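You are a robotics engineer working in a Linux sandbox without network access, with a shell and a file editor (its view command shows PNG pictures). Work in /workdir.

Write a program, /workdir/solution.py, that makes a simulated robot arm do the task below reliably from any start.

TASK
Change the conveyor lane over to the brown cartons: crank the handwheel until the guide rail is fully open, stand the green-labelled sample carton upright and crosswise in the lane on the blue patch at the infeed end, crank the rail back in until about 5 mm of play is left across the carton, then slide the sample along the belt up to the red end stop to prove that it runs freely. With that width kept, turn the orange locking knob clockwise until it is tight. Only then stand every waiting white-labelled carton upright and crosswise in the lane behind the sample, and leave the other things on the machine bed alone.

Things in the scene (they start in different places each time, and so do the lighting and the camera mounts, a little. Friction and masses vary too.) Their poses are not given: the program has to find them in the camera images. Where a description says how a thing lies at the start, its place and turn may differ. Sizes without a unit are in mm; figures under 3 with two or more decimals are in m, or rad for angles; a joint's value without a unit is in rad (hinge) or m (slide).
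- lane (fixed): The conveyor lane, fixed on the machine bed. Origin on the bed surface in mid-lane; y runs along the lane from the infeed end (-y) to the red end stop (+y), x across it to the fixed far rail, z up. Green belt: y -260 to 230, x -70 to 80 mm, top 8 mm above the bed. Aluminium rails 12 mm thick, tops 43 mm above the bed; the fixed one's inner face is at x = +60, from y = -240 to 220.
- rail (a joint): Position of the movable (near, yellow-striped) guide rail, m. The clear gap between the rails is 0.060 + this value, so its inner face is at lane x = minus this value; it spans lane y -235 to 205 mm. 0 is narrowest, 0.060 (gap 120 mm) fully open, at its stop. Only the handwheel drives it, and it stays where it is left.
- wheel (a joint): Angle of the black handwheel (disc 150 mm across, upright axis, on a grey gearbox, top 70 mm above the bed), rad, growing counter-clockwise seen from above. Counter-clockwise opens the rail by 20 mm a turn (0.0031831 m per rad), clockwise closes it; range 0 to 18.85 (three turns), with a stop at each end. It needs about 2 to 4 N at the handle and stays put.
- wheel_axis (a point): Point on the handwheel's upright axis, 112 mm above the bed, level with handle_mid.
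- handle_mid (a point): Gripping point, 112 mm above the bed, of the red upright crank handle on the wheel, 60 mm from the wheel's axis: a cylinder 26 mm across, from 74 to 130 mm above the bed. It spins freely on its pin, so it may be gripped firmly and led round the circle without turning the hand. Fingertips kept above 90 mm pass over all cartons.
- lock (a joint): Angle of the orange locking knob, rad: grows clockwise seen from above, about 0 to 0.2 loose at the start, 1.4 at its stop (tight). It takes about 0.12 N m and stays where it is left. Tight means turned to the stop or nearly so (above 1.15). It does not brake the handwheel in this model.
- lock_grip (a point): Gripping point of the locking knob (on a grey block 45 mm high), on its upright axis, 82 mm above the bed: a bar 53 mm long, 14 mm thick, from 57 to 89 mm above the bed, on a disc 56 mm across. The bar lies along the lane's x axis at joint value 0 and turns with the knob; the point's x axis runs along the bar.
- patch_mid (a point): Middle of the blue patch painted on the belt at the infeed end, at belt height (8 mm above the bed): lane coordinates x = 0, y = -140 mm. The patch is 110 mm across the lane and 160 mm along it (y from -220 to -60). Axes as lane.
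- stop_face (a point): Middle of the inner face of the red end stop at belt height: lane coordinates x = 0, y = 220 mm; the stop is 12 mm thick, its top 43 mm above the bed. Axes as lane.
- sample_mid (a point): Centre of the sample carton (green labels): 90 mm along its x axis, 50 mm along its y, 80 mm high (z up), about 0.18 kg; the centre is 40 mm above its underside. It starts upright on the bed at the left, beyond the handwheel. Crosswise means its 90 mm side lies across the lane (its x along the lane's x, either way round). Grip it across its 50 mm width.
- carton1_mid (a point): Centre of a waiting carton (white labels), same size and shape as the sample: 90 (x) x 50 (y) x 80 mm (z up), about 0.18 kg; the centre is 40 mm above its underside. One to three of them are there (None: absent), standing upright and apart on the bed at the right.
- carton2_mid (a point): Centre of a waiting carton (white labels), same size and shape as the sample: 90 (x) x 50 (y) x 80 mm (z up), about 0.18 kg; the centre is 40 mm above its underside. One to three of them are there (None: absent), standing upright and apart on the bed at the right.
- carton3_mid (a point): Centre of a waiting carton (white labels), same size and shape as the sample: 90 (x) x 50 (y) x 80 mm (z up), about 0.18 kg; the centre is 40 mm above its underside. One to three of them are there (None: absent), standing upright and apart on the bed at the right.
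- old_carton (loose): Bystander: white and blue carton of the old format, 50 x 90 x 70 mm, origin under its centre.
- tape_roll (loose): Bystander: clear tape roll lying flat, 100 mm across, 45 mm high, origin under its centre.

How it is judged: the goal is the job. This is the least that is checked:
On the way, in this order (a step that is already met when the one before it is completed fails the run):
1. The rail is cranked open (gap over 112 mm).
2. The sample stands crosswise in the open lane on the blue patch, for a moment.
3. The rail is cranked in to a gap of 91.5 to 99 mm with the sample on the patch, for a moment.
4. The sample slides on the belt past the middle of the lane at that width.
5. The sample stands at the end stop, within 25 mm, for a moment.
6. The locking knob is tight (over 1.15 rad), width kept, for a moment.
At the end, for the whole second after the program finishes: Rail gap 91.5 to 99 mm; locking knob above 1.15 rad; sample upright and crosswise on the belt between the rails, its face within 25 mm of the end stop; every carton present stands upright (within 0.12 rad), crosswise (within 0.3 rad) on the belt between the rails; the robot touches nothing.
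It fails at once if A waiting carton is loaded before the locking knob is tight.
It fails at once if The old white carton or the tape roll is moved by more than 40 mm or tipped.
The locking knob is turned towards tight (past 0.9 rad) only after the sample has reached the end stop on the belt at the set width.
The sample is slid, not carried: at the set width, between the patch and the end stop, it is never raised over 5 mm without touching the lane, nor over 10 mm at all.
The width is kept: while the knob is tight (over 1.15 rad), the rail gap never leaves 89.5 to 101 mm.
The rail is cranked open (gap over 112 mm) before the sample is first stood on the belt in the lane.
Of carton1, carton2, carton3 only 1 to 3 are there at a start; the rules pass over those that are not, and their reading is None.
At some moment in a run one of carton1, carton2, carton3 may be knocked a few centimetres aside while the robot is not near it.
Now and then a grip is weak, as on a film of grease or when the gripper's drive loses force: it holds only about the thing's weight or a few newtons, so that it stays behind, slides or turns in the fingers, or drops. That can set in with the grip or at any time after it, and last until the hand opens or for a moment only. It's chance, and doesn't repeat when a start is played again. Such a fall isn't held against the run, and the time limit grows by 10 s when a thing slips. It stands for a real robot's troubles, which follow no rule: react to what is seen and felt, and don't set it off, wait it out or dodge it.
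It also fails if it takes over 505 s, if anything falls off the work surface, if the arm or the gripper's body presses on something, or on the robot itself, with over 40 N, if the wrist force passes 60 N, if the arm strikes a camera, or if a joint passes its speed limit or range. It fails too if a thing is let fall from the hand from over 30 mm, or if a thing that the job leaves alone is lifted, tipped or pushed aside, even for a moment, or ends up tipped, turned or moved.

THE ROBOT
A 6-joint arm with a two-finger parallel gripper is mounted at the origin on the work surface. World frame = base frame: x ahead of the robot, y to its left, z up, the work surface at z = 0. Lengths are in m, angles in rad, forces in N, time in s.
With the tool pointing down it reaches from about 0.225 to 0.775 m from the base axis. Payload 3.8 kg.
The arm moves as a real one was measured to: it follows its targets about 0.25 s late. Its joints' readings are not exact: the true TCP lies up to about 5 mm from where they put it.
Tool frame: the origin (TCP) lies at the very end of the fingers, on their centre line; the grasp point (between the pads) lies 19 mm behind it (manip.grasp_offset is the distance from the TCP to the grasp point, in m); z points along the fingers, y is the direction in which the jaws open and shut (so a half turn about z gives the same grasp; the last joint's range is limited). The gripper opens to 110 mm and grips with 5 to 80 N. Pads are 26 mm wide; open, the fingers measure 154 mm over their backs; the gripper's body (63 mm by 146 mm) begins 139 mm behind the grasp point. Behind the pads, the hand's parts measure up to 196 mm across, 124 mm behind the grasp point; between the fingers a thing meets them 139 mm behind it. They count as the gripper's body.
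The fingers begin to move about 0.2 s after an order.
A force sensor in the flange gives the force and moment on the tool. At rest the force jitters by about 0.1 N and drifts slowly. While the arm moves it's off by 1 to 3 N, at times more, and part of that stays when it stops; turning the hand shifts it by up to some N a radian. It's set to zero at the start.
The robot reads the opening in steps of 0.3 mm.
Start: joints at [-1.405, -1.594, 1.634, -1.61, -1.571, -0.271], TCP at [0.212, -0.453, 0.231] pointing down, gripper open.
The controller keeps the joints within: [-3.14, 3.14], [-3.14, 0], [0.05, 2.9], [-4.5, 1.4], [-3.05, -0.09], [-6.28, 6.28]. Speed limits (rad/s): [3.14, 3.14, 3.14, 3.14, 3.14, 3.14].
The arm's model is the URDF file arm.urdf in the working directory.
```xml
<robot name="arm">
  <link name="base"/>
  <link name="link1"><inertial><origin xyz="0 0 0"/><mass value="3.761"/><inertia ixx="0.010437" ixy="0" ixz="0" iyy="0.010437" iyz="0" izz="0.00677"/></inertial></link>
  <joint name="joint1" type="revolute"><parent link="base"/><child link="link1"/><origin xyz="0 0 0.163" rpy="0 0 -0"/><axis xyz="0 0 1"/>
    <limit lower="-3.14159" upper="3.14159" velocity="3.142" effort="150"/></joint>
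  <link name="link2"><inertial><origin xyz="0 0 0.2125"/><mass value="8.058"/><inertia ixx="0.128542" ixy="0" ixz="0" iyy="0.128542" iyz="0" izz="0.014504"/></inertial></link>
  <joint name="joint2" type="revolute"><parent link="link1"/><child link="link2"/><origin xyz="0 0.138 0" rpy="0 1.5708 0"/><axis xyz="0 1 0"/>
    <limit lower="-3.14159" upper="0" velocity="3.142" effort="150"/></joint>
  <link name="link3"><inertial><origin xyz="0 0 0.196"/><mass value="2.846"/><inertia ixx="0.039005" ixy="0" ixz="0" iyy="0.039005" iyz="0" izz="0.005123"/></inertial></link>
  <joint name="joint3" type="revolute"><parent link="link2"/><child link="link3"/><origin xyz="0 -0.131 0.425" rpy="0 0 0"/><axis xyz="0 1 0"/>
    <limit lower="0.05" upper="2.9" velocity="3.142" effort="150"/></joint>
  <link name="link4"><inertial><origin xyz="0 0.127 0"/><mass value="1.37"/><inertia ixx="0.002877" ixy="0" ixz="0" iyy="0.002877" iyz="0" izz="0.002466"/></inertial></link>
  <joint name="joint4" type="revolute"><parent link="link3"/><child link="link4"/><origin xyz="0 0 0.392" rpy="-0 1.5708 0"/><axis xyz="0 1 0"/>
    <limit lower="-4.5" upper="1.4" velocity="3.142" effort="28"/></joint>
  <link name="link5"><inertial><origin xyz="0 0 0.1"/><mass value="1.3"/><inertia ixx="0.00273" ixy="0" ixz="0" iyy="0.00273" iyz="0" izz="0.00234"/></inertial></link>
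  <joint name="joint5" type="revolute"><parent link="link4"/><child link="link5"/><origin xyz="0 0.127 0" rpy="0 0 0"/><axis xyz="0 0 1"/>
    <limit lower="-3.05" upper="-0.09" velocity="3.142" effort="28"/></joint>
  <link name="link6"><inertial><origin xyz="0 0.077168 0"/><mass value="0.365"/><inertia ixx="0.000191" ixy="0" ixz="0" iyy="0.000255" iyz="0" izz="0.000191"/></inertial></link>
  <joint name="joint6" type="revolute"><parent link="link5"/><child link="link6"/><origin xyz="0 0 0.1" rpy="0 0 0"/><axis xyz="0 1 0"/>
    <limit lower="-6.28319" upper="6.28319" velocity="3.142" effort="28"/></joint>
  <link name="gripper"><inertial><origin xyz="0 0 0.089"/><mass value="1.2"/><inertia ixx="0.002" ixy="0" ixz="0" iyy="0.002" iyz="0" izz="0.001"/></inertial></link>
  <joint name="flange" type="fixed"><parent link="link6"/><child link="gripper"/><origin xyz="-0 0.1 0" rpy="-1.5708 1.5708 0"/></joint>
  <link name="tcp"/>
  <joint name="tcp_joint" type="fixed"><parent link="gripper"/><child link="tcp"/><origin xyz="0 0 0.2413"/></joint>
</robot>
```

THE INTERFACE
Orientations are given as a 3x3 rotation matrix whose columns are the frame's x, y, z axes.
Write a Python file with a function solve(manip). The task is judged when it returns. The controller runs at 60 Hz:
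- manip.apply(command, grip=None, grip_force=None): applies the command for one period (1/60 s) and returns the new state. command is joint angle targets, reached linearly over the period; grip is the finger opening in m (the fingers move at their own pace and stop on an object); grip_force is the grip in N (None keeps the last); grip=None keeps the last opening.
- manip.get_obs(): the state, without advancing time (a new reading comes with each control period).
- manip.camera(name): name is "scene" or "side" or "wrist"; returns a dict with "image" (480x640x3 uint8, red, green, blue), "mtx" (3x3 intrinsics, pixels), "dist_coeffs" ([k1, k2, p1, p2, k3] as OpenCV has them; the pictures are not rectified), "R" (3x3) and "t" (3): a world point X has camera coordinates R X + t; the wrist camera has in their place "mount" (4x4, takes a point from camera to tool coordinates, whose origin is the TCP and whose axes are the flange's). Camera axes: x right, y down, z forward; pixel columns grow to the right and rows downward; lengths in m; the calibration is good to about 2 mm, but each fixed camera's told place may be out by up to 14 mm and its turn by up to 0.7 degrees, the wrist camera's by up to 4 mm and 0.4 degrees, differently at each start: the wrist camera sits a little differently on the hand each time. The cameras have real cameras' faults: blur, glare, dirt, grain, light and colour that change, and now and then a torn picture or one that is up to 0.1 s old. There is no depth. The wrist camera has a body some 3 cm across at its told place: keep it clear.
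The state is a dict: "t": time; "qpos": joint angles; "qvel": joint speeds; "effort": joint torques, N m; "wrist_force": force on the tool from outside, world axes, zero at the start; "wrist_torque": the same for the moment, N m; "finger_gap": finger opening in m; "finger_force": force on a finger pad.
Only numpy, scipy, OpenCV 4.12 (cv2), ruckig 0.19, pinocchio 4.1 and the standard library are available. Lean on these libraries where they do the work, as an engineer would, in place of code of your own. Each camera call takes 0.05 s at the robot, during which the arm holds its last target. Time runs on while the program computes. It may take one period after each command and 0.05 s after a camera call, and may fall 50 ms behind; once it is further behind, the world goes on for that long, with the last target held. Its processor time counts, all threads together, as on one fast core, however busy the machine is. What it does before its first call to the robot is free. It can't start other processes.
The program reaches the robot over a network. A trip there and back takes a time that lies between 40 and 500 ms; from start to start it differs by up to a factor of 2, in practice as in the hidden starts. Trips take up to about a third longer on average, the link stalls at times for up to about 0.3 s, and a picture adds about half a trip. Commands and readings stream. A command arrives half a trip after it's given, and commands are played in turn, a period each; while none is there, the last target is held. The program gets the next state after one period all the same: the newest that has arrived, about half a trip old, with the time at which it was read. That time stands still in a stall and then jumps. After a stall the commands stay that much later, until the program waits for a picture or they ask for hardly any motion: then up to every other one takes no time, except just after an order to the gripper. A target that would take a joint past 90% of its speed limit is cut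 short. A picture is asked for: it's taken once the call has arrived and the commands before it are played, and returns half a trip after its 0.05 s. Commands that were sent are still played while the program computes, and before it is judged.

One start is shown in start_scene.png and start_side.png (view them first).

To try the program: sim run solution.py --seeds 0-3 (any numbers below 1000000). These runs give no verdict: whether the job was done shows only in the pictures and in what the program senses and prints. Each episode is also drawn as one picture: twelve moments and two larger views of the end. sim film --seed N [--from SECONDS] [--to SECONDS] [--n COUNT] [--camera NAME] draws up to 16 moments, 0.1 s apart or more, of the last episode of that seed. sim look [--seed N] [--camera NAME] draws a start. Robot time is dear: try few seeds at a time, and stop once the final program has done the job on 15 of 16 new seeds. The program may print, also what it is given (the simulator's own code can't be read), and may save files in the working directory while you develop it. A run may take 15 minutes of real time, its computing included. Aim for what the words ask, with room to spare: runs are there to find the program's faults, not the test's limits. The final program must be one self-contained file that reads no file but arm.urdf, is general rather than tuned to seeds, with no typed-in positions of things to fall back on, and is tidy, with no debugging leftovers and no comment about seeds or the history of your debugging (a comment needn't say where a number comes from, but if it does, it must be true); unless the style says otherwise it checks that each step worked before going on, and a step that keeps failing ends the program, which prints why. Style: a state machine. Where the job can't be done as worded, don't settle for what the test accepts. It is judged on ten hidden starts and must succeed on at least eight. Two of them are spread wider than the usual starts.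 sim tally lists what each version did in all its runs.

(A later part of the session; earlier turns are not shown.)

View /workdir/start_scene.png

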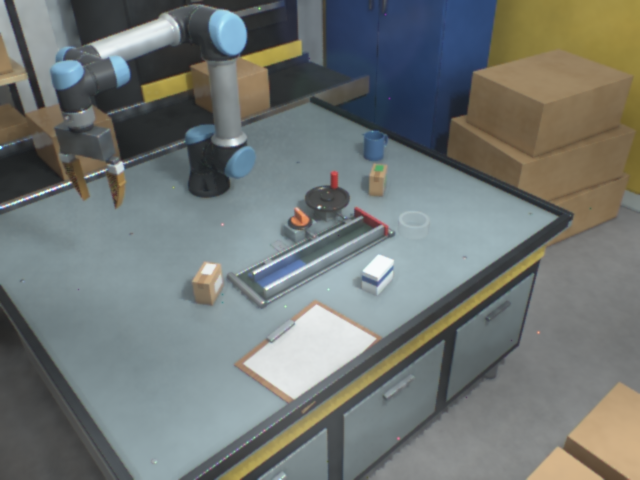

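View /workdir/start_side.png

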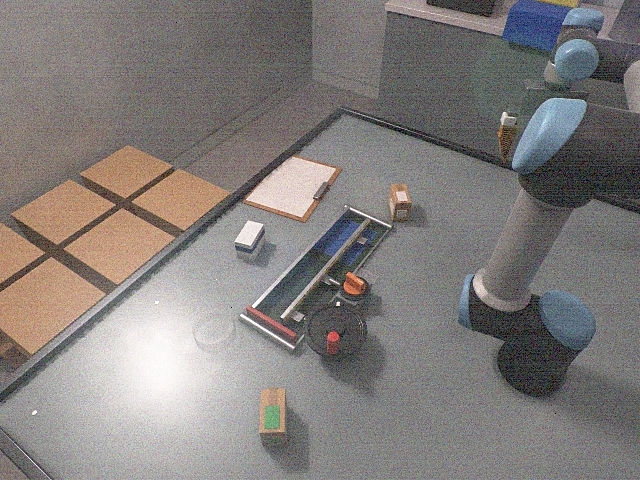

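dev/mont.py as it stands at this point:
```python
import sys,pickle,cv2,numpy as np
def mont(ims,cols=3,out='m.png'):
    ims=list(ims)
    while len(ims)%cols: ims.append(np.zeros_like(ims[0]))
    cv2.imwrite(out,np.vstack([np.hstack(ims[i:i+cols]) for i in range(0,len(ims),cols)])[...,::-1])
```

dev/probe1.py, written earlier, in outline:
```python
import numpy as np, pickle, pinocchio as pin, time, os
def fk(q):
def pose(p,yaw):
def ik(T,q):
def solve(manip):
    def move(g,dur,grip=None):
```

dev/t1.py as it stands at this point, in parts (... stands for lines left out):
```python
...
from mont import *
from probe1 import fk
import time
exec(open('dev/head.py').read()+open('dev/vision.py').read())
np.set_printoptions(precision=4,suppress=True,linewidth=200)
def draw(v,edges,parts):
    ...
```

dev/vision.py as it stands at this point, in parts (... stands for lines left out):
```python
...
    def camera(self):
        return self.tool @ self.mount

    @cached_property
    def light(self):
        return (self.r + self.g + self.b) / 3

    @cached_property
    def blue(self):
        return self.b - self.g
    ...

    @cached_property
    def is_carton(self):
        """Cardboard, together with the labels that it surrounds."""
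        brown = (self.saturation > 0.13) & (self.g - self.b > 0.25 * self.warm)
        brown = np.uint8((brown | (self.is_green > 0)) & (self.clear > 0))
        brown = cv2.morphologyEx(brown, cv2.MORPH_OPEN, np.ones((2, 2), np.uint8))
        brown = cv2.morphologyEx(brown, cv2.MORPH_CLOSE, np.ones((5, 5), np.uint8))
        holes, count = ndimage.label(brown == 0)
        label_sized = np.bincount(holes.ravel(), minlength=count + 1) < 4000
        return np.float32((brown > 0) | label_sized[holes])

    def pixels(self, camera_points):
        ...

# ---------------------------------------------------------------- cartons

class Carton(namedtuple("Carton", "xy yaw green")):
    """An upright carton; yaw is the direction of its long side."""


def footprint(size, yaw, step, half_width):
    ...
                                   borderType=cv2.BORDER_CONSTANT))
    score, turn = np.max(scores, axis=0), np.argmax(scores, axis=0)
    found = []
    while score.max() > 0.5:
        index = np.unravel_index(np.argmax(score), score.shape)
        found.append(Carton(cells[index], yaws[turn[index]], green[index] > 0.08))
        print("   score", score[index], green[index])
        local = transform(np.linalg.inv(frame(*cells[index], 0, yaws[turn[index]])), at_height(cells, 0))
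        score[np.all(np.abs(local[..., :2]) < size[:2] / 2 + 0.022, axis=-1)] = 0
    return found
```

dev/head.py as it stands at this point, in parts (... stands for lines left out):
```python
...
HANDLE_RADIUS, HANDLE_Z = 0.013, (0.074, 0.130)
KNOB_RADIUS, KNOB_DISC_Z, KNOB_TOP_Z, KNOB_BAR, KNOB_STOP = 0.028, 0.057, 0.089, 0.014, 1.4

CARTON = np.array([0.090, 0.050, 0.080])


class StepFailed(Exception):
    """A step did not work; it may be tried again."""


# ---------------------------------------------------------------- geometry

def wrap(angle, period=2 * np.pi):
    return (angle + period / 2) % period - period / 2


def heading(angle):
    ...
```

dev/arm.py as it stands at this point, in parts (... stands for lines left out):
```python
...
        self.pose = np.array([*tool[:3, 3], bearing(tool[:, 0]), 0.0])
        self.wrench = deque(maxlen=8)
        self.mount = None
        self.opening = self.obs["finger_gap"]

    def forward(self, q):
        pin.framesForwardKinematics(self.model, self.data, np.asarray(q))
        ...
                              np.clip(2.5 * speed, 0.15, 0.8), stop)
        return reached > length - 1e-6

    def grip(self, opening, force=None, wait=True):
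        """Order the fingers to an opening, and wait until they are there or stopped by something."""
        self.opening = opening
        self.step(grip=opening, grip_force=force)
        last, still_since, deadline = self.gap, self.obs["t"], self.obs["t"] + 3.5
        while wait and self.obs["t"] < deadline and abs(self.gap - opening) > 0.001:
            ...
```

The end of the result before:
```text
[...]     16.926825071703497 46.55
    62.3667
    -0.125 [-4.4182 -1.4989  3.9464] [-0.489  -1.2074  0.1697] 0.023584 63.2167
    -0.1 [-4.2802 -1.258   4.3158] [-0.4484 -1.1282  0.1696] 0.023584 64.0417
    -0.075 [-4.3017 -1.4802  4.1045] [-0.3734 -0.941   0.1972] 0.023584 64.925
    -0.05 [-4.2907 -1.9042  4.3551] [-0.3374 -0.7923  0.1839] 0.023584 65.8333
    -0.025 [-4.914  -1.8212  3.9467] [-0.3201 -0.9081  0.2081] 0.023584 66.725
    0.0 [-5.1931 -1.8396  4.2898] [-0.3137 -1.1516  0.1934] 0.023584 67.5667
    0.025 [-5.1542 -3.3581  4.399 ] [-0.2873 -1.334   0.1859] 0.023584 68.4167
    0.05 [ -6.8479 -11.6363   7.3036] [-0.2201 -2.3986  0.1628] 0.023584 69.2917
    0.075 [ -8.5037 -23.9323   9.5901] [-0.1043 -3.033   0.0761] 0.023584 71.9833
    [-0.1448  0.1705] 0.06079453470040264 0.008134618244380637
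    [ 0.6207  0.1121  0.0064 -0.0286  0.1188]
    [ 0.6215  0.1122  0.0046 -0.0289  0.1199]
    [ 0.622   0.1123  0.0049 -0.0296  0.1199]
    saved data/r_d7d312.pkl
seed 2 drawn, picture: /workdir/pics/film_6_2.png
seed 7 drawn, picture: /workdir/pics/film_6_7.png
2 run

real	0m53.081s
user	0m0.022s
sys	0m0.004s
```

```bash
cd /workdir; cat > dev/plot.py <<'E'
import sys;sys.path.insert(0,'dev')
from mont import *
def plot(t,Y,names,out='m.png',h=170):
    rows=[]
    for y,n in zip(Y,names):
        im=np.full((h,1600,3),255,np.uint8); lo,hi=y.min(),y.max()+1e-9
        for k in np.arange(np.ceil(t[0]),t[-1],max(1,round((t[-1]-t[0])/25))):
            x=int((k-t[0])/(t[-1]-t[0])*1599); cv2.line(im,(x,0),(x,h),(225,225,225)); cv2.putText(im,f'{k:.0f}',(x,h-3),0,.4,(0,0,0))
        if lo<0<hi: z=int(h-12-(0-lo)/(hi-lo)*(h-24)); cv2.line(im,(0,z),(1600,z),(150,150,150))
        P=np.column_stack([(t-t[0])/(t[-1]-t[0])*1599,h-12-(y-lo)/(hi-lo)*(h-24)]).astype(np.int32)
        cv2.polylines(im,[P],False,(200,0,0)); cv2.putText(im,f'{n} {lo:.4g}..{hi:.4g}',(5,14),0,.55,(0,0,200)); rows.append(im)
    cv2.imwrite(out,np.vstack(rows))
if __name__=='__main__':
    from probe1 import fk
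    s,L,*_=pickle.load(open(sys.argv[1],'rb')); L=L[(L[:,0]>float(sys.argv[2]))&(L[:,0]<float(sys.argv[3]))]
    P=np.array([fk(q)[:3,3] for q in L[:,7:13]])
    plot(L[:,0],[*P.T,*L[:,13:21].T],'x y z fx fy fz tx ty tz gap ff'.split(),h=130)
E
python3 dev/plot.py data/r_0c37dd.pkl 30 76; cp m.png m1.png
python3 -c "
import sys;sys.path.insert(0,'dev')
from mont import *
ims=[]
for f in ('0c37dd','d7d312'):
  s=pickle.load(open(f'data/r_{f}.pkl','rb'))[0]; ims+=[c['image'] for c in s[:5]]+[s[9]['image'],s[11]['image'],s[12]['image']]
mont(ims,4)
"
```

View /workdir/m1.png

View /workdir/m.png

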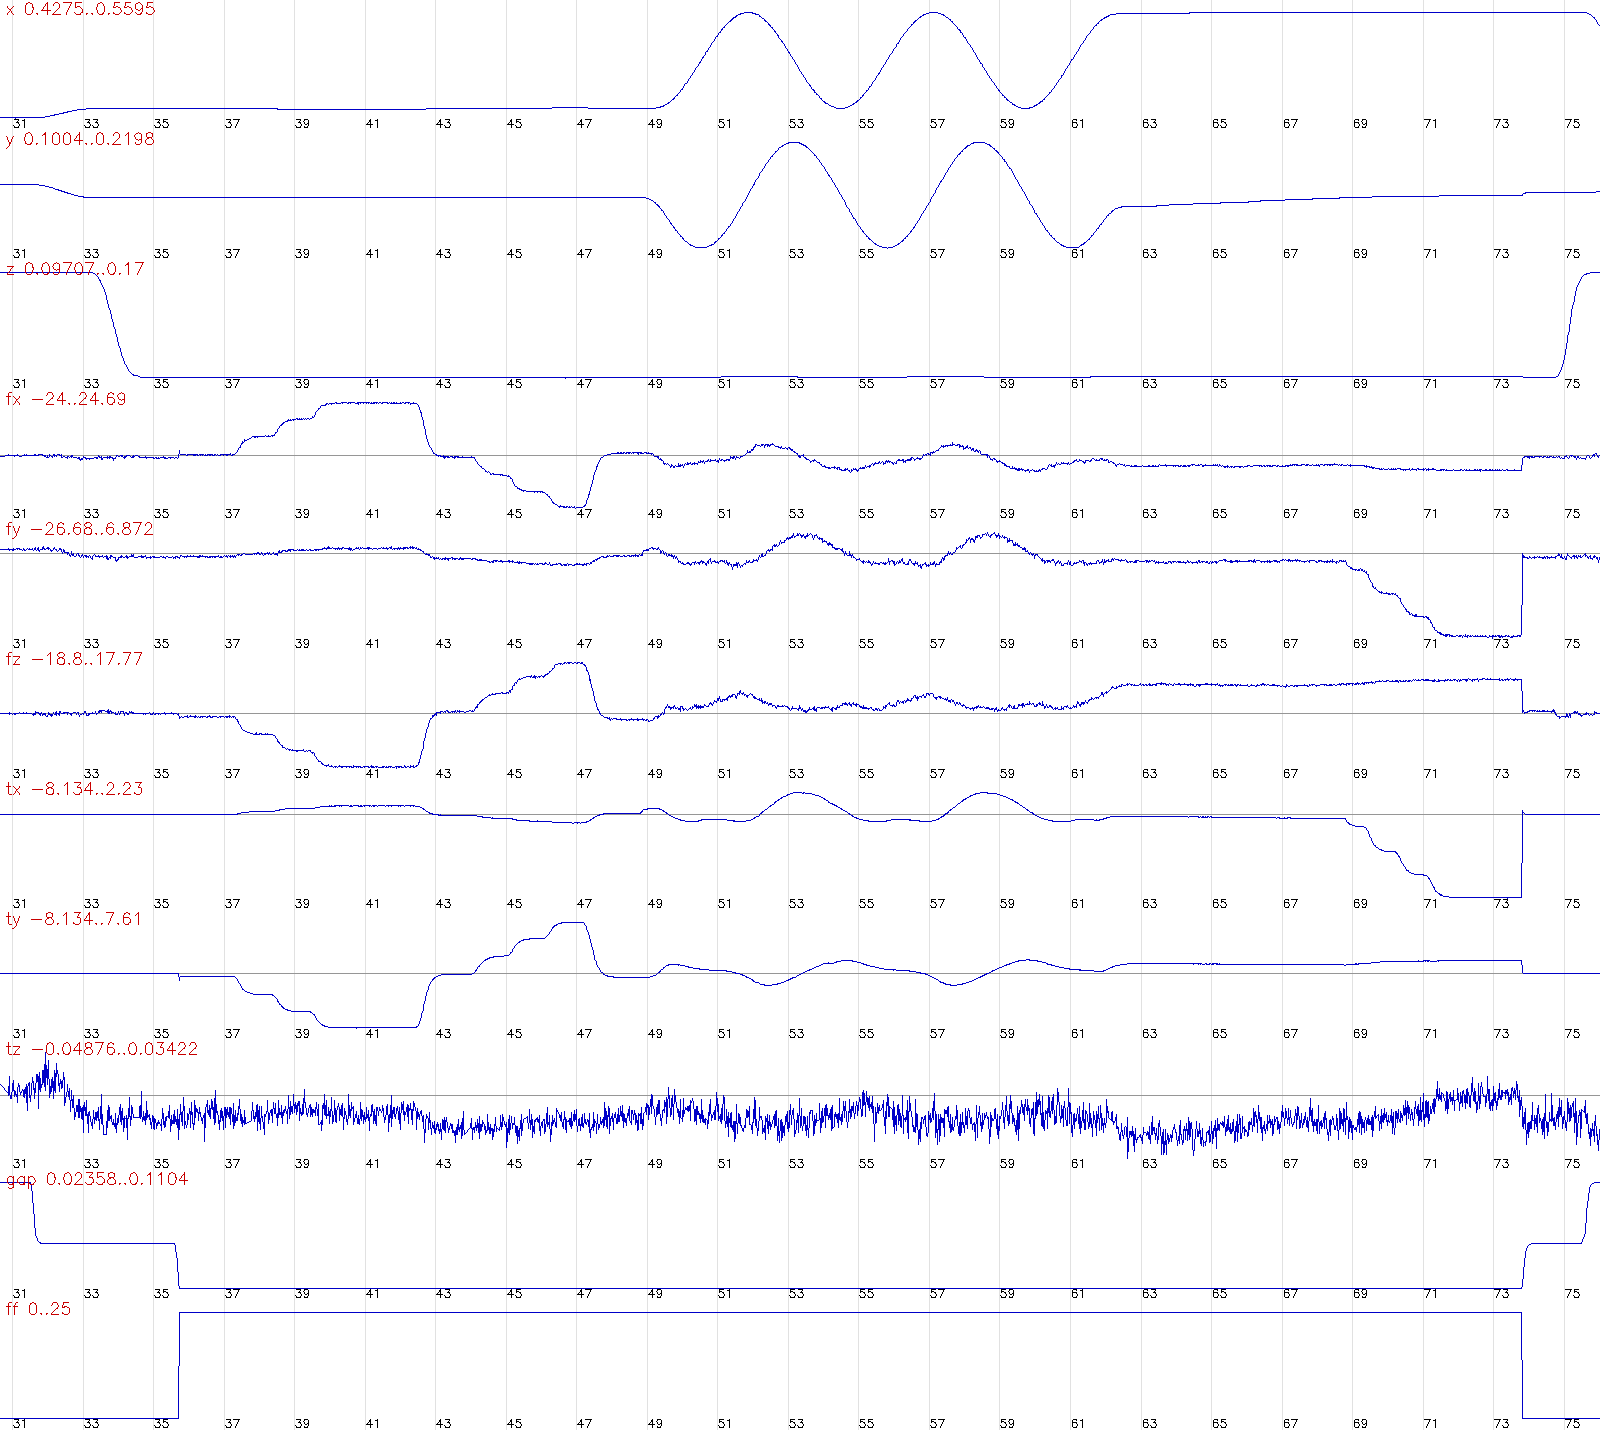

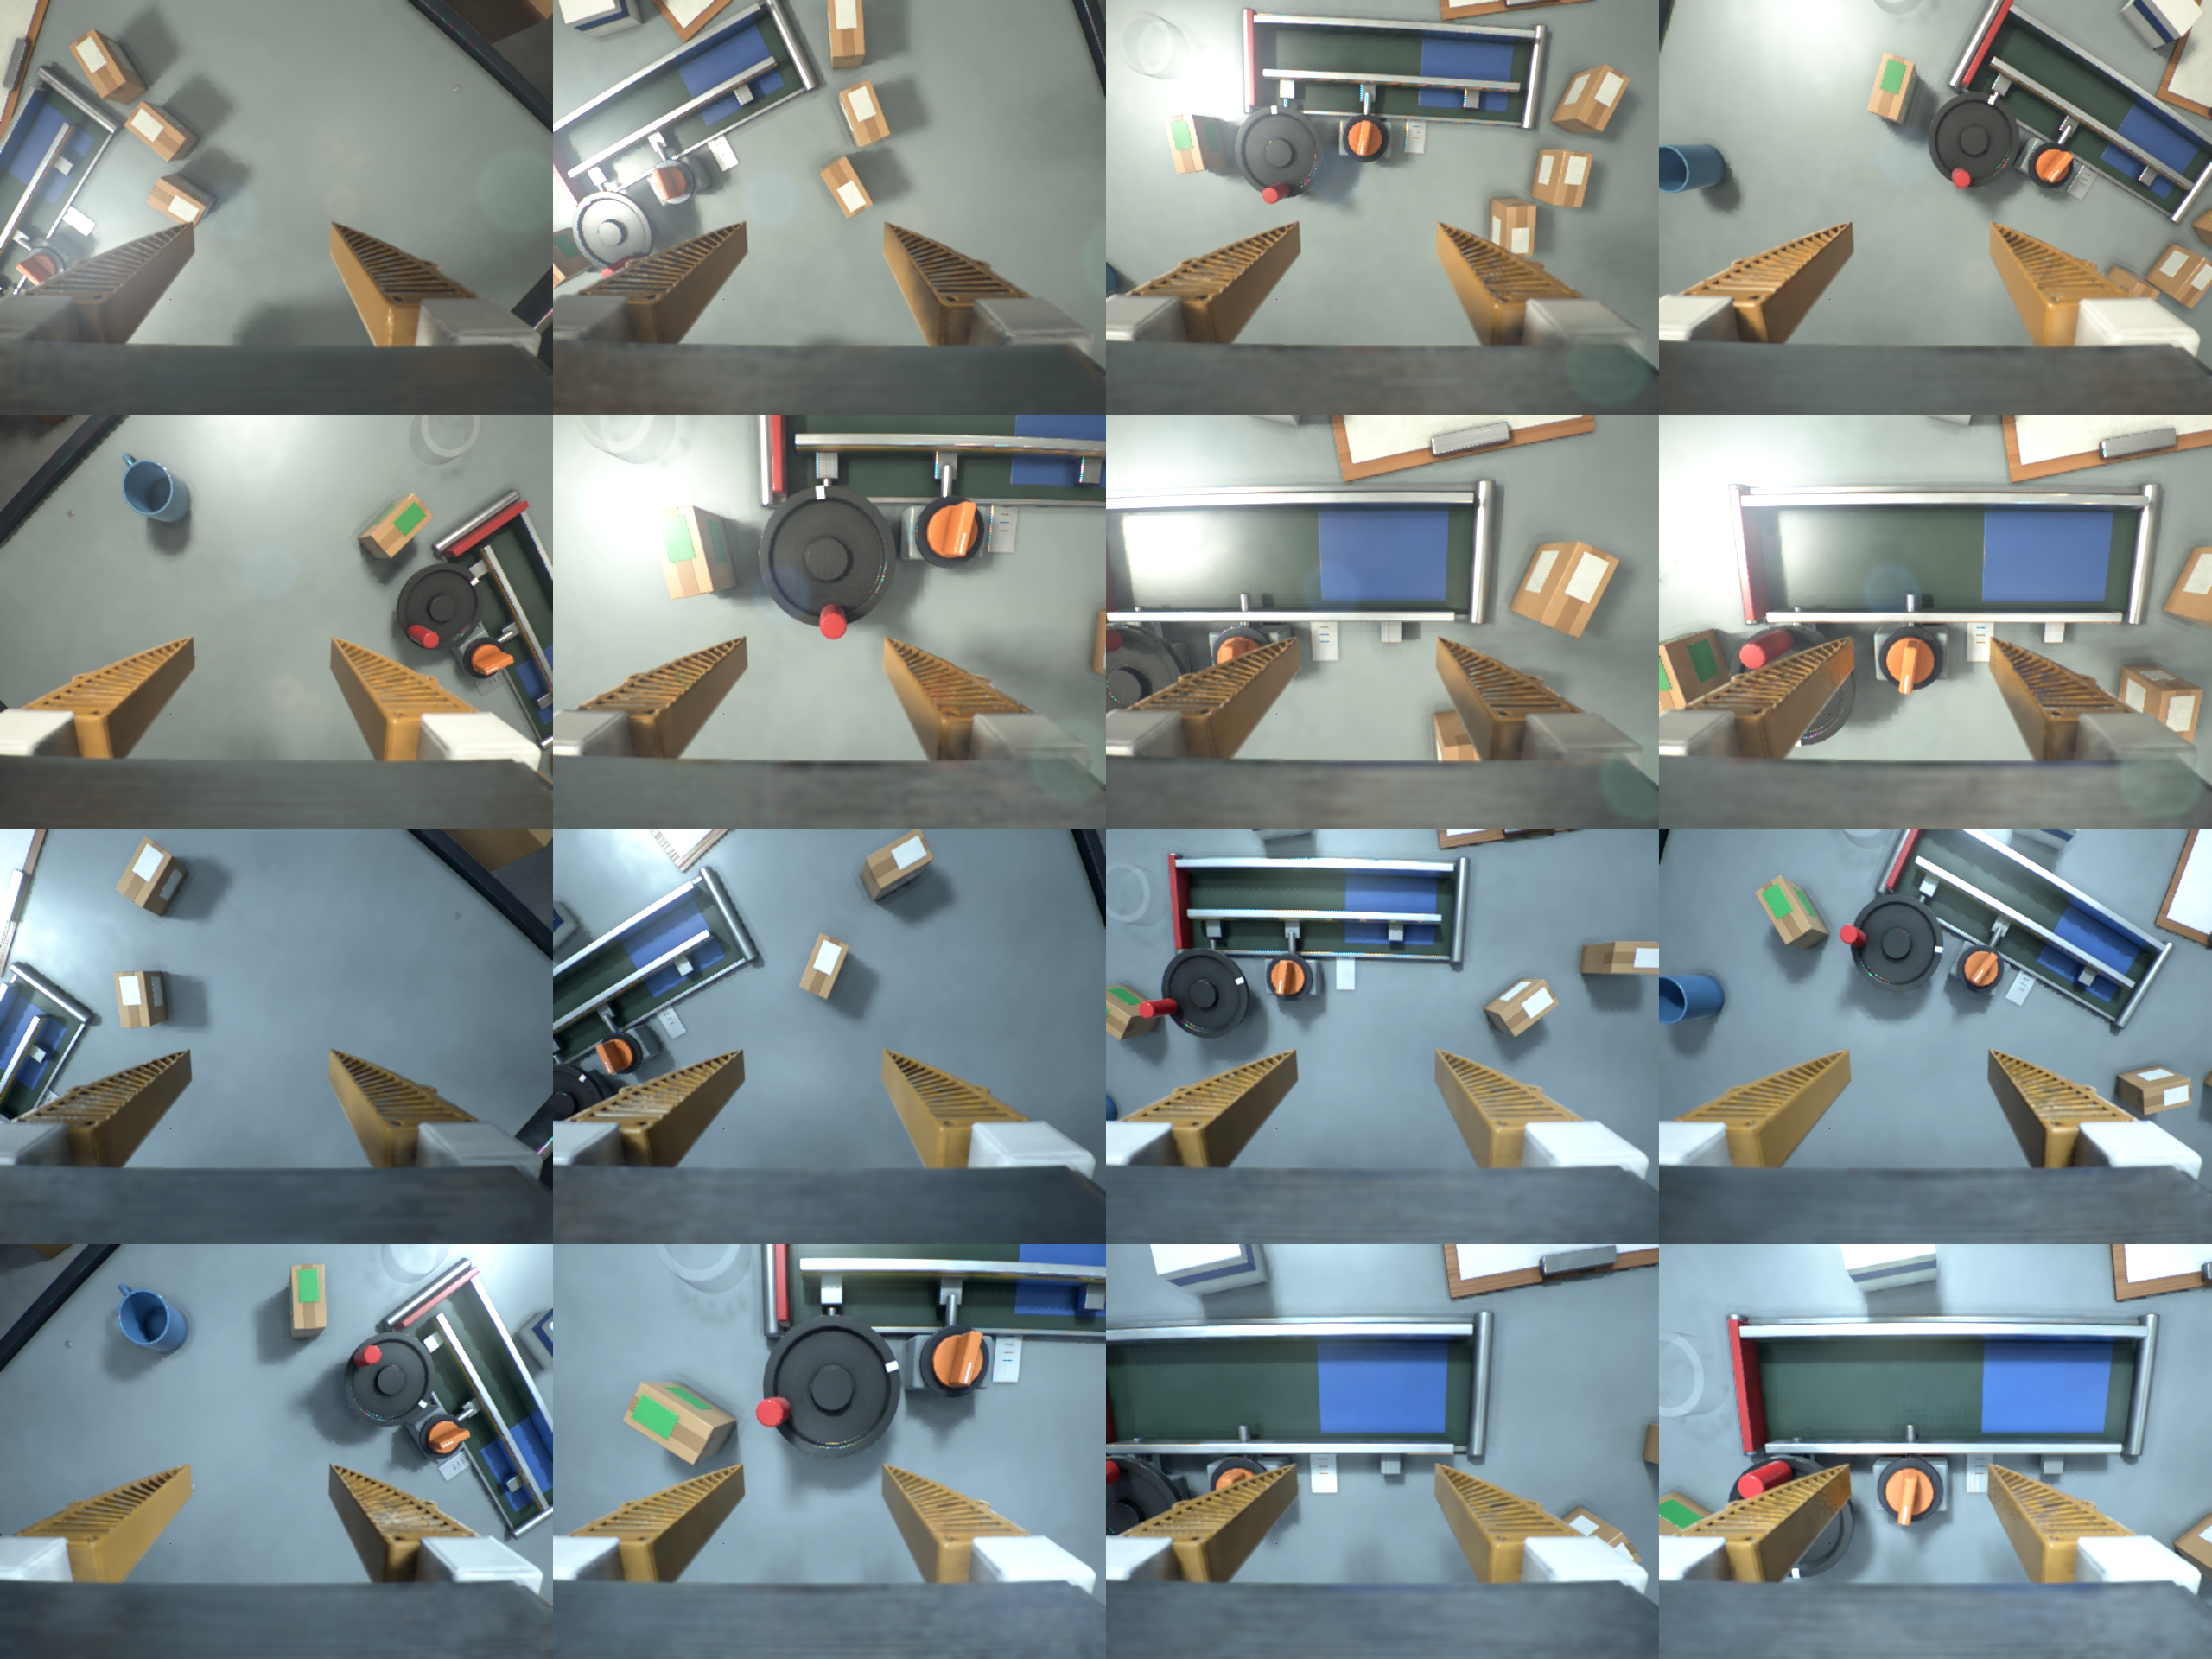

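```bash
cd /workdir; python3 - <<'E'
s=open('dev/vision.py').read()
a=s.index("    @cached_property\n    def tan"); b=s.index("    @cached_property\n    def is_blue")
s=s[:a]+s[b:]
s=s.replace("brown = (self.saturation > 0.13) & (self.g","brown = (self.warm > 0.05 * self.r + 10) & (self.g")
s=s.replace('''        """Cardboard, together with the labels that it surrounds."""''','''        """Cardboard, together with the labels that it surrounds; NaN in glare."""''')
s=s.replace("        return np.float32((brown > 0) | label_sized[holes])","        other = np.where(self.light > 235, np.nan, 0)\n        return np.float32(np.where((brown > 0) | label_sized[holes], 1, other))")
s=s.replace("while score.max() > 0.5:","while score.max() > 0.4:").replace('''        print("   score", score[index], green[index])\n''','')
s=s.replace('''class Carton(namedtuple("Carton", "xy yaw green")):
    """An upright carton; yaw is the direction of its long side."""
''','''# Where an upright carton stands, the direction of its long side, and whether it is the sample.
Carton = namedtuple("Carton", "xy yaw green")
''')
s+='''def fit_carton(views, carton, floor):
    """A rough carton pose made exact, and the support for it."""
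    fit = fit_box(views, CARTON, (*carton.xy, floor + CARTON[2] / 2, carton.yaw), (0.005, 0.005, 0.002, 0.1))
    return carton._replace(xy=fit.x[:2], yaw=fit.x[3]), fit.support


def fit_held(view, depth):
    """The held carton's shift along the tool's x axis, how far it has slid down, and its tilt."""
    corners = box_corners(CARTON)

    def frames(view, x):
        centre = frame(x[0], 0, CARTON[2] / 2 - depth + x[1], 0, x[2]) @ frame(0, x[3])
        return [np.linalg.inv(view.mount) @ centre]

    def edges(view, x):
        return [silhouette(view, frames(view, x)[0], corners, "warm")]

    fits = [fit_edges([view], edges, frames, (0, slid, 0, 0), (0.003, 0.005, 0.04, 0.002))
            for slid in (0.0, 0.015, 0.030, 0.045)]
    return max(fits, key=lambda fit: fit.support - 2 * abs(fit.x[1]))


def clear_route(start, goal, obstacles):
    """The shortest way, with at most one bend, that keeps a carried carton off the obstacles
    (centre, radius).  None if there is no such way."""
    bends = np.vstack([(start + goal) / 2, grid_around((start + goal) / 2, 0.24, 0.02).reshape(-1, 2)])
    routes = np.concatenate([np.linspace(start, bends, 30), np.linspace(bends, goal, 30)])
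    reach = np.linalg.norm(routes, axis=-1)
    free = np.all((reach > 0.27) & (reach < 0.76), axis=0)
    for centre, radius in obstacles:
        distance = np.linalg.norm(routes - centre, axis=-1)
        wanted = min(radius + CARTON_RADIUS + 0.015, distance[0, 0] - 0.001, distance[-1, 0] - 0.001)
        free &= distance.min(axis=0) > wanted
    lengths = np.linalg.norm(bends - start, axis=1) + np.linalg.norm(bends - goal, axis=1)
    if not free.any():
        return None
    return [goal] if free[0] else [bends[np.argmin(np.where(free, lengths, np.inf))], goal]


'''
open('dev/vision.py','w').write(s)
h=open('dev/head.py').read()
h=h.replace('''CARTON = np.array([0.090, 0.050, 0.080])
''','''CARTON = np.array([0.090, 0.050, 0.080])
CARTON_RADIUS = np.hypot(*CARTON[:2]) / 2
SLOTS_Y = (0.09, -0.005, -0.10, -0.195)     # places for waiting cartons, with room for the fingers

# The hand.  Heights are those of the fingertips above the bed.
FULL_OPENING, PAD_WIDTH = 0.110, 0.026
SURVEY_Z, LOOK_Z, HANDLE_GRIP_Z, KNOB_GRIP_Z, PUSH_Z = 0.35, 0.17, 0.093, 0.065, 0.021
GRIP_DEPTH = 0.055                          # fingertips below a carton's top
LOW_CARRY, HIGH_CARRY = 0.058, 0.145        # a carried carton's underside: over the rails, over all
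CARRY_SPEED = 0.16
TRIES = 4
''')
open('dev/head.py','w').write(h)
a=open('dev/arm.py').read()
a=a.replace('''    def grip(self''','''    def creep(self, path, length, touched, lead):
        """Feel along path(s) until touched().  The readings come late, so the target is never let
        run more than `lead` ahead of them, which bounds the force.  Returns whether it touched."""
        s, moved_at = 0.0, self.obs["t"]
        while s < length and not touched():
            if np.linalg.norm(self.pose[:3] - self.position) < lead:
                s, moved_at = min(length, s + 3 * lead * DT), self.obs["t"]
            elif self.obs["t"] > moved_at + 2.5:
                return True
            self.step(path(s))
        if not touched():
            self.settle()
        return touched()

    def feel(self, offset, limit, lead):
        """Creep by a straight offset until the force against it passes the limit."""
        start, length, rest = self.pose.copy(), np.linalg.norm(offset), self.force
        direction = np.array(offset) / length
        return self.creep(lambda s: start + s * np.append(direction, (0, 0)), length,
                          lambda: (rest - self.force) @ direction > limit, lead)

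    def grip(self''')
a=a.replace("        self.opening = self.obs[\"finger_gap\"]\n","").replace("        self.opening = opening\n","")
open('dev/arm.py','w').write(a)
E
cat > dev/job.py <<'E'
# ---------------------------------------------------------------- the job

class Changeover:
    """The state machine.  A state is a method that returns the next state, or None at the end."""

    def __init__(self, manip):
        self.arm = Arm(manip)
        self.lane = self.wheel = self.handle = self.knob = None
        self.cartons = []           # where cartons were last seen, in the lane and on the bed
        self.locked = False
        self.slot = None            # lane y that the next carton goes to
        self.picked = None          # the carton in the hand, as it stood on the bed
        self.held = None            # how it sits in the hand (see fit_held)

    def run(self):
        retry_from = {self.pick_carton: self.choose_carton, self.place_carton: self.choose_carton}
        failures, state = Counter(), self.survey
        while state is not None:
            name = state.__name__
            print(f"{self.arm.obs['t']:6.1f} s  {name}")
            try:
                state = state()
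                failures[name] = 0
            except StepFailed as why:
                failures[name] += 1
                print(f"          {name} failed: {why}")
                self.back_off()
                if failures[name] >= TRIES:
                    print(f"Stopped: {name} failed {TRIES} times in a row: {why}")
                    return
                state = retry_from.get(state, state)
        print("The lane is changed over.")

    # ------------------------------------------------------------ states

    def survey(self):
        """Find the lane, its controls and the cartons from high above."""
        views = self.sweep((-0.9, -0.45, 0.0, 0.4, 0.8))
        self.lane = fit_lane(views, search_lane(views, WORKSPACE), 0.01, (10, 6, 3))
        self.handle = search_handle(views, beside_lane(self.lane), self.lane.z)
        self.wheel = search_wheel(views, self.handle, self.lane.z)
        self.knob = search_knob(views, beside_lane(self.lane), self.lane.z)
        self.cartons = self.cartons_on_bed(views)
        if not any(carton.green for carton in self.cartons):
            raise StepFailed("the sample carton is not in sight")
        return self.calibrate

    def calibrate(self):
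        """Turn the hand above the lane to learn how the camera sits on it."""
        views = []
        for turn in (1.5, 1.0, 0.5, 0.0):
            self.arm.move(self.lane.point(0.02, 0), 0.2, self.lane.yaw + turn * np.pi)
            views.append(self.arm.look())
        self.arm.mount, self.lane = fit_mount(views, self.lane)
        self.measure_lane(0.0)
        return self.open_rail

    def open_rail(self):
        try:
            self.crank(OPEN_GAP)
        finally:
            self.back_off()
            self.measure_lane(np.mean(PATCH_Y))
        if self.lane.gap < OPEN_GAP - 0.002:
            raise StepFailed(f"the gap is only {1000 * self.lane.gap:.1f} mm")
        return self.choose_carton

    def choose_carton(self):
        """Decide which carton to fetch and where it goes: the sample first, the rest once locked."""
        outside = [carton for carton in self.cartons
                   if not self.in_lane(carton) and carton.green != self.locked]
        if not outside:
            return self.inspect if self.locked else self.set_width
        taken = [self.lane.local(carton.xy)[1] for carton in self.cartons if self.in_lane(carton)]
        free = [y for y in SLOTS_Y if all(abs(y - other) > 0.08 for other in taken)]
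        if not free:
            raise StepFailed("there is no room left in the lane")
        self.slot = free[0] if self.locked else np.mean(PATCH_Y)
        self.picked = min(outside, key=lambda carton: np.linalg.norm(carton.xy - self.lane_entry()))
        return self.pick_carton

    def pick_carton(self):
        arm = self.arm
        carton = self.picked = self.examine(self.picked)
        arm.grip(CARTON[1] + 0.018, wait=False)
        arm.move(carton.xy, yaw=self.hand_yaw(carton.yaw, carton.xy))
        arm.move(z=self.lane.z + CARTON[2] - GRIP_DEPTH, speed=0.15)
        arm.settle()
        self.close_on(CARTON[1], 25, "carton")
        self.held = np.zeros(4)
        arm.move(z=self.carry_height(LOW_CARRY), speed=0.1)
        self.check_hold()
        return self.place_carton

    def place_carton(self):
        """Carry the carton low, so that it stays upright should it drop, and stand it in the lane."""
        arm, lane = self.arm, self.lane
        x = FIXED_RAIL_X - SET_GAP / 2 - (0.0 if self.locked else 0.001)
        yaw = self.hand_yaw(lane.yaw, lane.point(x, self.slot))
        self.carry([self.lane_entry(), lane.point(x, self.slot)], yaw)
        self.check_hold()
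        for nudge in (0.0, -0.002, 0.002, -0.004, 0.004):
            arm.move(lane.point(x + nudge, self.slot) - self.held[0] * heading(yaw), speed=0.05)
            arm.move(z=self.carry_height(RAIL_Z + 0.003), speed=0.05)
            arm.settle()
            if not arm.feel((0, 0, -0.007), 4, 0.002):
                break
            print("          the carton met a rail")
            arm.move(z=self.carry_height(LOW_CARRY), speed=0.05)
            self.check_hold()
        else:
            raise StepFailed("the carton does not go between the rails")
        self.set_down(BELT_Z)
        self.forget(self.picked)
        self.cartons.append(self.picked._replace(xy=lane.point(x, self.slot), yaw=lane.yaw))
        self.look_into_lane(self.slot)
        return self.choose_carton

    def set_width(self):
        try:
            self.crank(SET_GAP)
        finally:
            self.back_off()
            self.measure_lane(np.mean(PATCH_Y) + 0.1)
        if abs(self.lane.gap - SET_GAP) > 0.0015:
            raise StepFailed(f"the gap is {1000 * self.lane.gap:.1f} mm")
        return self.slide_sample

    def slide_sample(self):
        """Push the sample, low down and with the sides of both fingers, until it meets the stop."""
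        arm = self.arm
        self.look_into_lane(self.lane.local(self.sample().xy)[1])
        lane = self.lane
        behind = CARTON[1] / 2 + PAD_WIDTH / 2
        start = lane.local(self.sample().xy)[1] - behind - 0.010
        arm.grip(0.036, wait=False)
        arm.move(lane.point(lane.middle, start), yaw=lane.yaw + 1.5 * np.pi)
        arm.move(z=lane.z + PUSH_Z, speed=0.15)
        arm.settle()
        along, rest = heading(lane.yaw + np.pi / 2), arm.force
        end = max(start, STOP_Y - CARTON[1] / 2 - behind - 0.005)
        free = arm.move(lane.point(lane.middle, end), speed=0.04,
                        stop=lambda: (rest - arm.force)[:2] @ along > 10)
        if free:
            arm.settle()
            arm.feel((*(0.012 * along), 0), 3, 0.0025)
        arm.move(arm.pose[:2] - 0.015 * along, speed=0.1)
        self.back_off()
        sample = self.sample()
        self.forget(sample)
        self.cartons.append(sample._replace(xy=arm.pose[:2] + (0.015 + behind) * along))
        self.look_into_lane(lane.local(self.sample().xy)[1] - 0.03)
        if not free:
            raise StepFailed("the sample does not run freely")
        self.check_sample()
        return self.lock

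    def lock(self):
        arm = self.arm
        turned = self.measure_knob()
        yaw = self.lane.yaw + np.pi - turned
        arm.grip(0.045, wait=False)
        arm.move(self.knob, yaw=yaw)
        arm.move(z=self.lane.z + KNOB_GRIP_Z, speed=0.12)
        arm.settle()
        rest = arm.torque[2]
        self.close_on(KNOB_BAR, 25, "knob")
        stop = self.lane.yaw + np.pi - KNOB_STOP
        arm.move(yaw=min(yaw, stop + 0.08), speed=0.2)
        arm.move(yaw=stop - 0.2, speed=0.015, stop=lambda: arm.torque[2] - rest > 0.3)
        arm.settle()
        arm.grip(0.045)
        self.back_off()
        turned = self.measure_knob()
        if turned < KNOB_STOP - 0.12:
            raise StepFailed(f"the knob is only at {turned:.2f} rad")
        self.locked = True
        self.look_into_lane(0.0)
        return self.choose_carton

    def inspect(self):
        """Look over the bed and the lane once more."""
        views = self.sweep((0.0, -0.45, -0.9))
        left = self.cartons_on_bed(views)
        if left:
            self.cartons += left
            return self.choose_carton
        for y in sorted(self.lane.local(carton.xy)[1] for carton in self.cartons):
            self.look_into_lane(y)
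        self.check_sample()
        return None

    # ------------------------------------------------------------ looking

    def sweep(self, bearings):
        views = []
        self.arm.grip(FULL_OPENING, wait=False)
        for angle in bearings:
            self.arm.move(0.5 * heading(angle), SURVEY_Z, angle + np.pi)
            views.append(self.arm.look())
        return views

    def look_at(self, xy, yaw=None):
        """A picture from straight above a place."""
        arm = self.arm
        yaw = self.lane.yaw + np.pi if yaw is None else yaw
        arm.grip(FULL_OPENING, wait=False)
        arm.move(arm.camera_over(xy, yaw), self.lane.z + LOOK_Z, yaw)
        return arm.look()

    def measure_lane(self, y):
        view = self.look_at(self.lane.point(self.lane.middle, y))
        self.lane = fit_lane([view], search_gap([view], self.lane))
        return view

    def measure_knob(self):
        self.knob, bar = fit_knob(self.look_at(self.knob), self.knob, self.lane.z)
        return wrap(self.lane.yaw - bar - KNOB_STOP / 2, np.pi) + KNOB_STOP / 2

    def cartons_on_bed(self, views):
        found = search_cartons(views, WORKSPACE, self.lane.z)
        found = [carton for carton in found if np.linalg.norm(carton.xy) < 0.8
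                 and np.linalg.norm(carton.xy - self.knob) > 0.06 and not self.in_lane(carton)]
        fitted = [fit_carton(views, carton, self.lane.z) for carton in found]
        return [carton for carton, support in fitted if support > 0.35]

    def examine(self, carton):
        """Look closely at a carton, which may have been moved since it was last seen."""
        for _ in range(3):
            view = self.look_at(carton.xy, self.hand_yaw(carton.yaw, carton.xy))
            floor = self.lane.z + BELT_Z * self.in_lane(carton)
            found = search_cartons([view], grid_around(carton.xy, 0.16, 0.003), floor)
            found = [other for other in found if np.linalg.norm(other.xy - self.knob) > 0.06]
            if not found:
                break
            nearest = min(found, key=lambda other: np.linalg.norm(other.xy - carton.xy))
            seen, support = fit_carton([view], nearest._replace(green=carton.green), floor)
            centred = np.linalg.norm(seen.xy - carton.xy) < 0.015 and abs(wrap(seen.yaw - carton.yaw, np.pi)) < 0.3
            self.forget(carton)
            self.cartons.append(seen)
            carton = seen
            if centred and support > 0.7:
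                return carton
        raise StepFailed("no upright carton is where one was expected")

    def look_into_lane(self, y):
        """Measure the lane at this y, and check the carton there, if there is one."""
        view = self.measure_lane(y)
        for carton in [carton for carton in self.cartons
                       if self.in_lane(carton) and abs(self.lane.local(carton.xy)[1] - y) < 0.045]:
            seen, support = fit_carton([view], carton, self.lane.z + BELT_Z)
            if support < 0.7:
                seen, carton = (self.examine(carton),) * 2
            self.forget(carton)
            self.cartons.append(seen)
            if not self.in_lane(seen):
                raise StepFailed("the carton does not stand crosswise between the rails")

    def in_lane(self, carton):
        x, y = self.lane.local(carton.xy)
        return (abs(x - self.lane.middle) < (self.lane.gap - CARTON[0]) / 2 + 0.004
                and -0.225 < y < STOP_Y and abs(wrap(carton.yaw - self.lane.yaw, np.pi)) < 0.15)

    def sample(self):
        return next(carton for carton in self.cartons if carton.green)

    def forget(self, carton):
        self.cartons = [other for other in self.cartons if other is not carton]

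    def check_sample(self):
        distance = STOP_Y - CARTON[1] / 2 - self.lane.local(self.sample().xy)[1]
        if distance > 0.008:
            raise StepFailed(f"the sample is {1000 * distance:.0f} mm short of the end stop")

    # ------------------------------------------------------------ handling

    @staticmethod
    def hand_yaw(direction, xy):
        """Of the two turns of the hand along a direction, the one with the camera farther out."""
        return bearing(xy) + np.pi + wrap(direction - bearing(xy), np.pi)

    def close_on(self, width, force, name):
        self.arm.grip(0.0, force)
        if not self.holds(width):
            raise StepFailed(f"the fingers closed to {1000 * self.arm.gap:.0f} mm, not on the {name}")

    def holds(self, width):
        return -0.006 < self.arm.gap - width < 0.004

    def back_off(self):
        """Put down or let go of what is in the hand, and rise clear of everything."""
        arm = self.arm
        if self.held is not None and self.holds(CARTON[1]):
            self.put_back()
        self.held = None
        if arm.obs["finger_force"] > 0.5 and arm.gap > 0.005:
            arm.grip(min(arm.gap + 0.025, FULL_OPENING))
        arm.move(z=max(arm.pose[2], LOOK_Z + (self.lane.z if self.lane else 0)), speed=0.25)

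    def crank(self, gap):
        """Lead the handle round until the rail gives this gap; the open stop is felt for."""
        arm, lane = self.arm, self.lane
        view = self.look_at(self.wheel)
        self.wheel = fit_wheel([view], self.wheel, lane.z)
        self.handle = fit_handle([view], search_handle([view], grid_around(self.wheel, 0.075, 0.003), lane.z), lane.z)
        if abs(np.linalg.norm(self.handle - self.wheel) - CRANK_RADIUS) > 0.004:
            raise StepFailed("the handle is not a crank's length from the wheel's axis")
        start = bearing(self.handle - self.wheel)
        # The gap gives the number of turns.  The handle, which points along the lane's x axis
        # when the rail is fully open, gives the part of a turn more exactly.
        turn = (gap - lane.gap) / GAP_PER_RAD
        turn += wrap(lane.yaw + (gap - OPEN_GAP) / GAP_PER_RAD - start - turn)

        def pose(angle):
            return (*(self.wheel + CRANK_RADIUS * heading(start + angle)), lane.z + HANDLE_GRIP_Z,
                    lane.yaw + np.pi / 2, 0)

        arm.grip(0.06, wait=False)
        arm.move(pose(0)[:2], yaw=pose(0)[3])
        arm.move(z=pose(0)[2], speed=0.12)
        arm.settle()
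        rest = arm.force

        def trouble():
            return not self.holds(2 * HANDLE_RADIUS) or np.linalg.norm(arm.force - rest) > 25

        self.close_on(2 * HANDLE_RADIUS, 25, "handle")
        brisk = max(turn - 0.06, 0) if gap == OPEN_GAP else turn
        arm.follow(lambda s: pose(np.sign(brisk) * s), abs(brisk), 1.0, 2.0, trouble)
        arm.settle()
        if trouble():
            raise StepFailed("the handle slipped or jammed")
        if gap == OPEN_GAP:
            along = heading(lane.yaw + np.pi / 2)
            arm.creep(lambda s: pose(brisk + s / CRANK_RADIUS), 0.015,
                      lambda: trouble() or (rest - arm.force)[:2] @ along > 9, 0.003)

    def carry_height(self, underside):
        """Height of the TCP that puts the held carton's underside this high above the bed."""
        return self.lane.z + underside + CARTON[2] - GRIP_DEPTH + self.held[1]

    def lane_entry(self):
        """Where a carried carton comes onto the lane's middle line: at the end nearer to it."""
        return self.lane.point(FIXED_RAIL_X - SET_GAP / 2, -0.26 if self.locked else 0.27)

    def carry(self, goals, yaw):
        arm = self.arm
        obstacles = [(self.wheel, WHEEL_RADIUS), (self.knob, KNOB_RADIUS)]
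        obstacles += [(carton.xy, CARTON_RADIUS) for carton in self.cartons if carton is not self.picked]
        route = clear_route(arm.pose[:2], goals[0], obstacles)
        if route is None:
            arm.move(z=self.carry_height(HIGH_CARRY), speed=CARRY_SPEED)
            route = []
        for xy in route + goals[1:]:
            arm.move(xy, yaw=yaw, speed=CARRY_SPEED, stop=lambda: not self.holds(CARTON[1]))
            if not self.holds(CARTON[1]):
                raise StepFailed("the carton dropped")

    def check_hold(self):
        """Look at the carton in the hand."""
        fit = fit_held(self.arm.look(), GRIP_DEPTH)
        if not self.holds(CARTON[1]):
            raise StepFailed("the carton is not in the hand")
        print("held", fit)
        self.held = fit.x
        if fit.support < 0.5 or abs(fit.x[0]) > 0.006 or fit.x[1] > 0.008 or abs(fit.x[2]) > 0.08:
            raise StepFailed("the carton slipped in the hand")

    def set_down(self, floor):
        arm = self.arm
        arm.move(z=self.carry_height(floor + 0.004), speed=0.04)
        arm.settle()
        arm.feel((0, 0, -0.012), 3, 0.0015)
        print("down", arm.pose[2] - self.carry_height(floor))
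        arm.grip(CARTON[1] + 0.018)
        self.held = None
        arm.move(z=self.lane.z + LOOK_Z, speed=0.2)

    def put_back(self):
        self.arm.move(self.picked.xy, speed=CARRY_SPEED)
        self.set_down(0.0)


WORKSPACE = grid(np.arange(0.1, 0.85, 0.004), np.arange(-0.75, 0.75, 0.004))


def solve(manip):
    Changeover(manip).run()
E
cat > dev/build.sh <<'E'
cd /workdir; cat dev/head.py dev/vision.py dev/arm.py dev/job.py > solution.py; cat solution.py dev/rec.py dev/hooks.py > dev/x.py
E
cat > dev/hooks.py <<'E'
def _trace(cls,name,show):
    f=getattr(cls,name)
    def g(self,*a,**k):
        r=f(self,*a,**k); print('            .',name,show(self,r)); globals()['MOUNT']=self.arm.mount; return r
    g.__name__=name; setattr(cls,name,g)
_trace(Changeover,'measure_lane',lambda s,r:np.array(s.lane))
_trace(Changeover,'measure_knob',lambda s,r:(round(r,3),s.lane.local(s.knob)))
_trace(Changeover,'cartons_on_bed',lambda s,r:[(s.lane.local(c.xy),bool(c.green)) for c in r])
_trace(Changeover,'look_into_lane',lambda s,r:[(s.lane.local(c.xy),round(float(wrap(c.yaw-s.lane.yaw,np.pi)),3)) for c in s.cartons if s.in_lane(c)])
E
sh dev/build.sh; time sim run dev/x.py --seeds 2
```

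```text
seed 2: ran (272.36 s, 1.05 s of it while the program computed)
  peaks (forces smoothed over 0.04 s; joint_speed as a share of its limit): {'wrist_N': 20.25, 'joint_speed': 0.59}
  printed:
       0.0 s  survey
                . cartons_on_bed [(array([-0.0307, -0.3447]), False), (array([-0.1598, -0.3173]), False), (array([-0.253 , -0.2407]), False), (array([-0.1363,  0.3233]), True)]
      12.5 s  calibrate
                . measure_lane [ 0.6356 -0.0176  0.0042 -0.0506  0.0703]
      30.6 s  open_rail
                . measure_lane [ 0.6357 -0.0176  0.0046 -0.0499  0.1189]
      62.8 s  choose_carton
      62.8 s  pick_carton
    held Fit(x=array([ 0.0005,  0.0031, -0.0097,  0.0004]), support=np.float64(1.0))
      73.3 s  place_carton
    held Fit(x=array([-0.0002,  0.0022, -0.0181,  0.0002]), support=np.float64(1.0))
    down -0.0032000000000000153
                . measure_lane [ 0.6351 -0.0172  0.0046 -0.0516  0.1188]
                . look_into_lane [(array([ 0.0121, -0.1406]), -0.006)]
      93.4 s  choose_carton
      93.4 s  set_width
                . measure_lane [ 0.6356 -0.0175  0.0033 -0.0508  0.0948]
     116.2 s  slide_sample
                . measure_lane [ 0.6358 -0.0175  0.0048 -0.0515  0.0943]
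                . look_into_lane [(array([ 0.012 , -0.1408]), -0.005)]
                . measure_lane [ 0.6351 -0.0173  0.0033 -0.0518  0.0953]
                . look_into_lane [(array([0.0126, 0.1952]), -0.005)]
     141.3 s  lock
                . measure_knob (np.float64(0.165), array([-0.1147,  0.0296]))
                . measure_knob (np.float64(1.425), array([-0.1146,  0.0298]))
                . measure_lane [ 0.6357 -0.0175  0.0046 -0.0517  0.0947]
                . look_into_lane [(array([0.012 , 0.1954]), -0.006)]
     162.3 s  choose_carton
     162.3 s  pick_carton
    held Fit(x=array([ 0.0006,  0.0013, -0.0162,  0.0003]), support=np.float64(0.974025974025974))
     172.2 s  place_carton
    held Fit(x=array([-0.0006,  0.0003, -0.0207,  0.0002]), support=np.float64(0.987012987012987))
    down -0.0022250000000000256
                . measure_lane [ 0.6349 -0.0175  0.0042 -0.052   0.095 ]
                . look_into_lane [(array([0.0128, 0.1954]), -0.005), (array([0.0126, 0.0897]), -0.009)]
     191.6 s  choose_carton
     191.6 s  pick_carton
    held Fit(x=array([ 0.0004,  0.0038, -0.0129,  0.0007]), support=np.float64(1.0))
     204.1 s  place_carton
    held Fit(x=array([-0.0006,  0.002 , -0.0158,  0.0003]), support=np.float64(1.0))
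    down -0.0025250000000000203
                . measure_lane [ 0.6353 -0.0175  0.0044 -0.0522  0.0946]
                . look_into_lane [(array([0.0124, 0.1954]), -0.005), (array([0.0122, 0.0897]), -0.009), (array([ 0.012 , -0.0053]), -0.01)]
     223.4 s  choose_carton
     223.4 s  pick_carton
    held Fit(x=array([ 0.0003,  0.0039, -0.0125,  0.0007]), support=np.float64(1.0))
     233.6 s  place_carton
    held Fit(x=array([-0.0004,  0.0022, -0.0158,  0.0004]), support=np.float64(1.0))
    down -0.001925000000000024
                . measure_lane [ 0.6357 -0.0176  0.0039 -0.0522  0.0948]
                . look_into_lane [(array([0.012 , 0.1955]), -0.005), (array([0.0118, 0.0898]), -0.009), (array([ 0.0115, -0.0052]), -0.01), (array([ 0.0119, -0.1002]), -0.005)]
     252.4 s  choose_carton
     252.4 s  inspect
                . cartons_on_bed []
                . measure_lane [ 0.636  -0.0175  0.0037 -0.0516  0.0948]
                . look_into_lane [(array([0.0117, 0.1953]), -0.006), (array([0.0115, 0.0896]), -0.009), (array([ 0.0112, -0.0054]), -0.011), (array([ 0.0118, -0.0997]), 0.009)]
                . measure_lane [ 0.6355 -0.0174  0.0044 -0.0521  0.0949]
                . look_into_lane [(array([0.0121, 0.1953]), -0.005), (array([0.012 , 0.0896]), -0.009), (array([ 0.0124, -0.0998]), 0.01), (array([ 0.0117, -0.0053]), -0.006)]
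                . measure_lane [ 0.6353 -0.0181  0.0037 -0.0523  0.0952]
                . look_into_lane [(array([0.0123, 0.1959]), -0.005), (array([ 0.0126, -0.0991]), 0.01), (array([ 0.0119, -0.0046]), -0.006), (array([0.0126, 0.0904]), -0.008)]
                . measure_lane [ 0.6352 -0.0158  0.0032 -0.0519  0.0959]
                . look_into_lane [(array([ 0.0128, -0.1014]), 0.01), (array([ 0.0121, -0.0068]), -0.007), (array([0.0129, 0.0881]), -0.009), (array([0.013 , 0.1934]), -0.008)]
    The lane is changed over.
    saved data/r_6206a4.pkl
seed 2 drawn, picture: /workdir/pics/film_7_2.png
1 run

real	2m27.857s
user	0m0.026s
sys	0m0.007s
```

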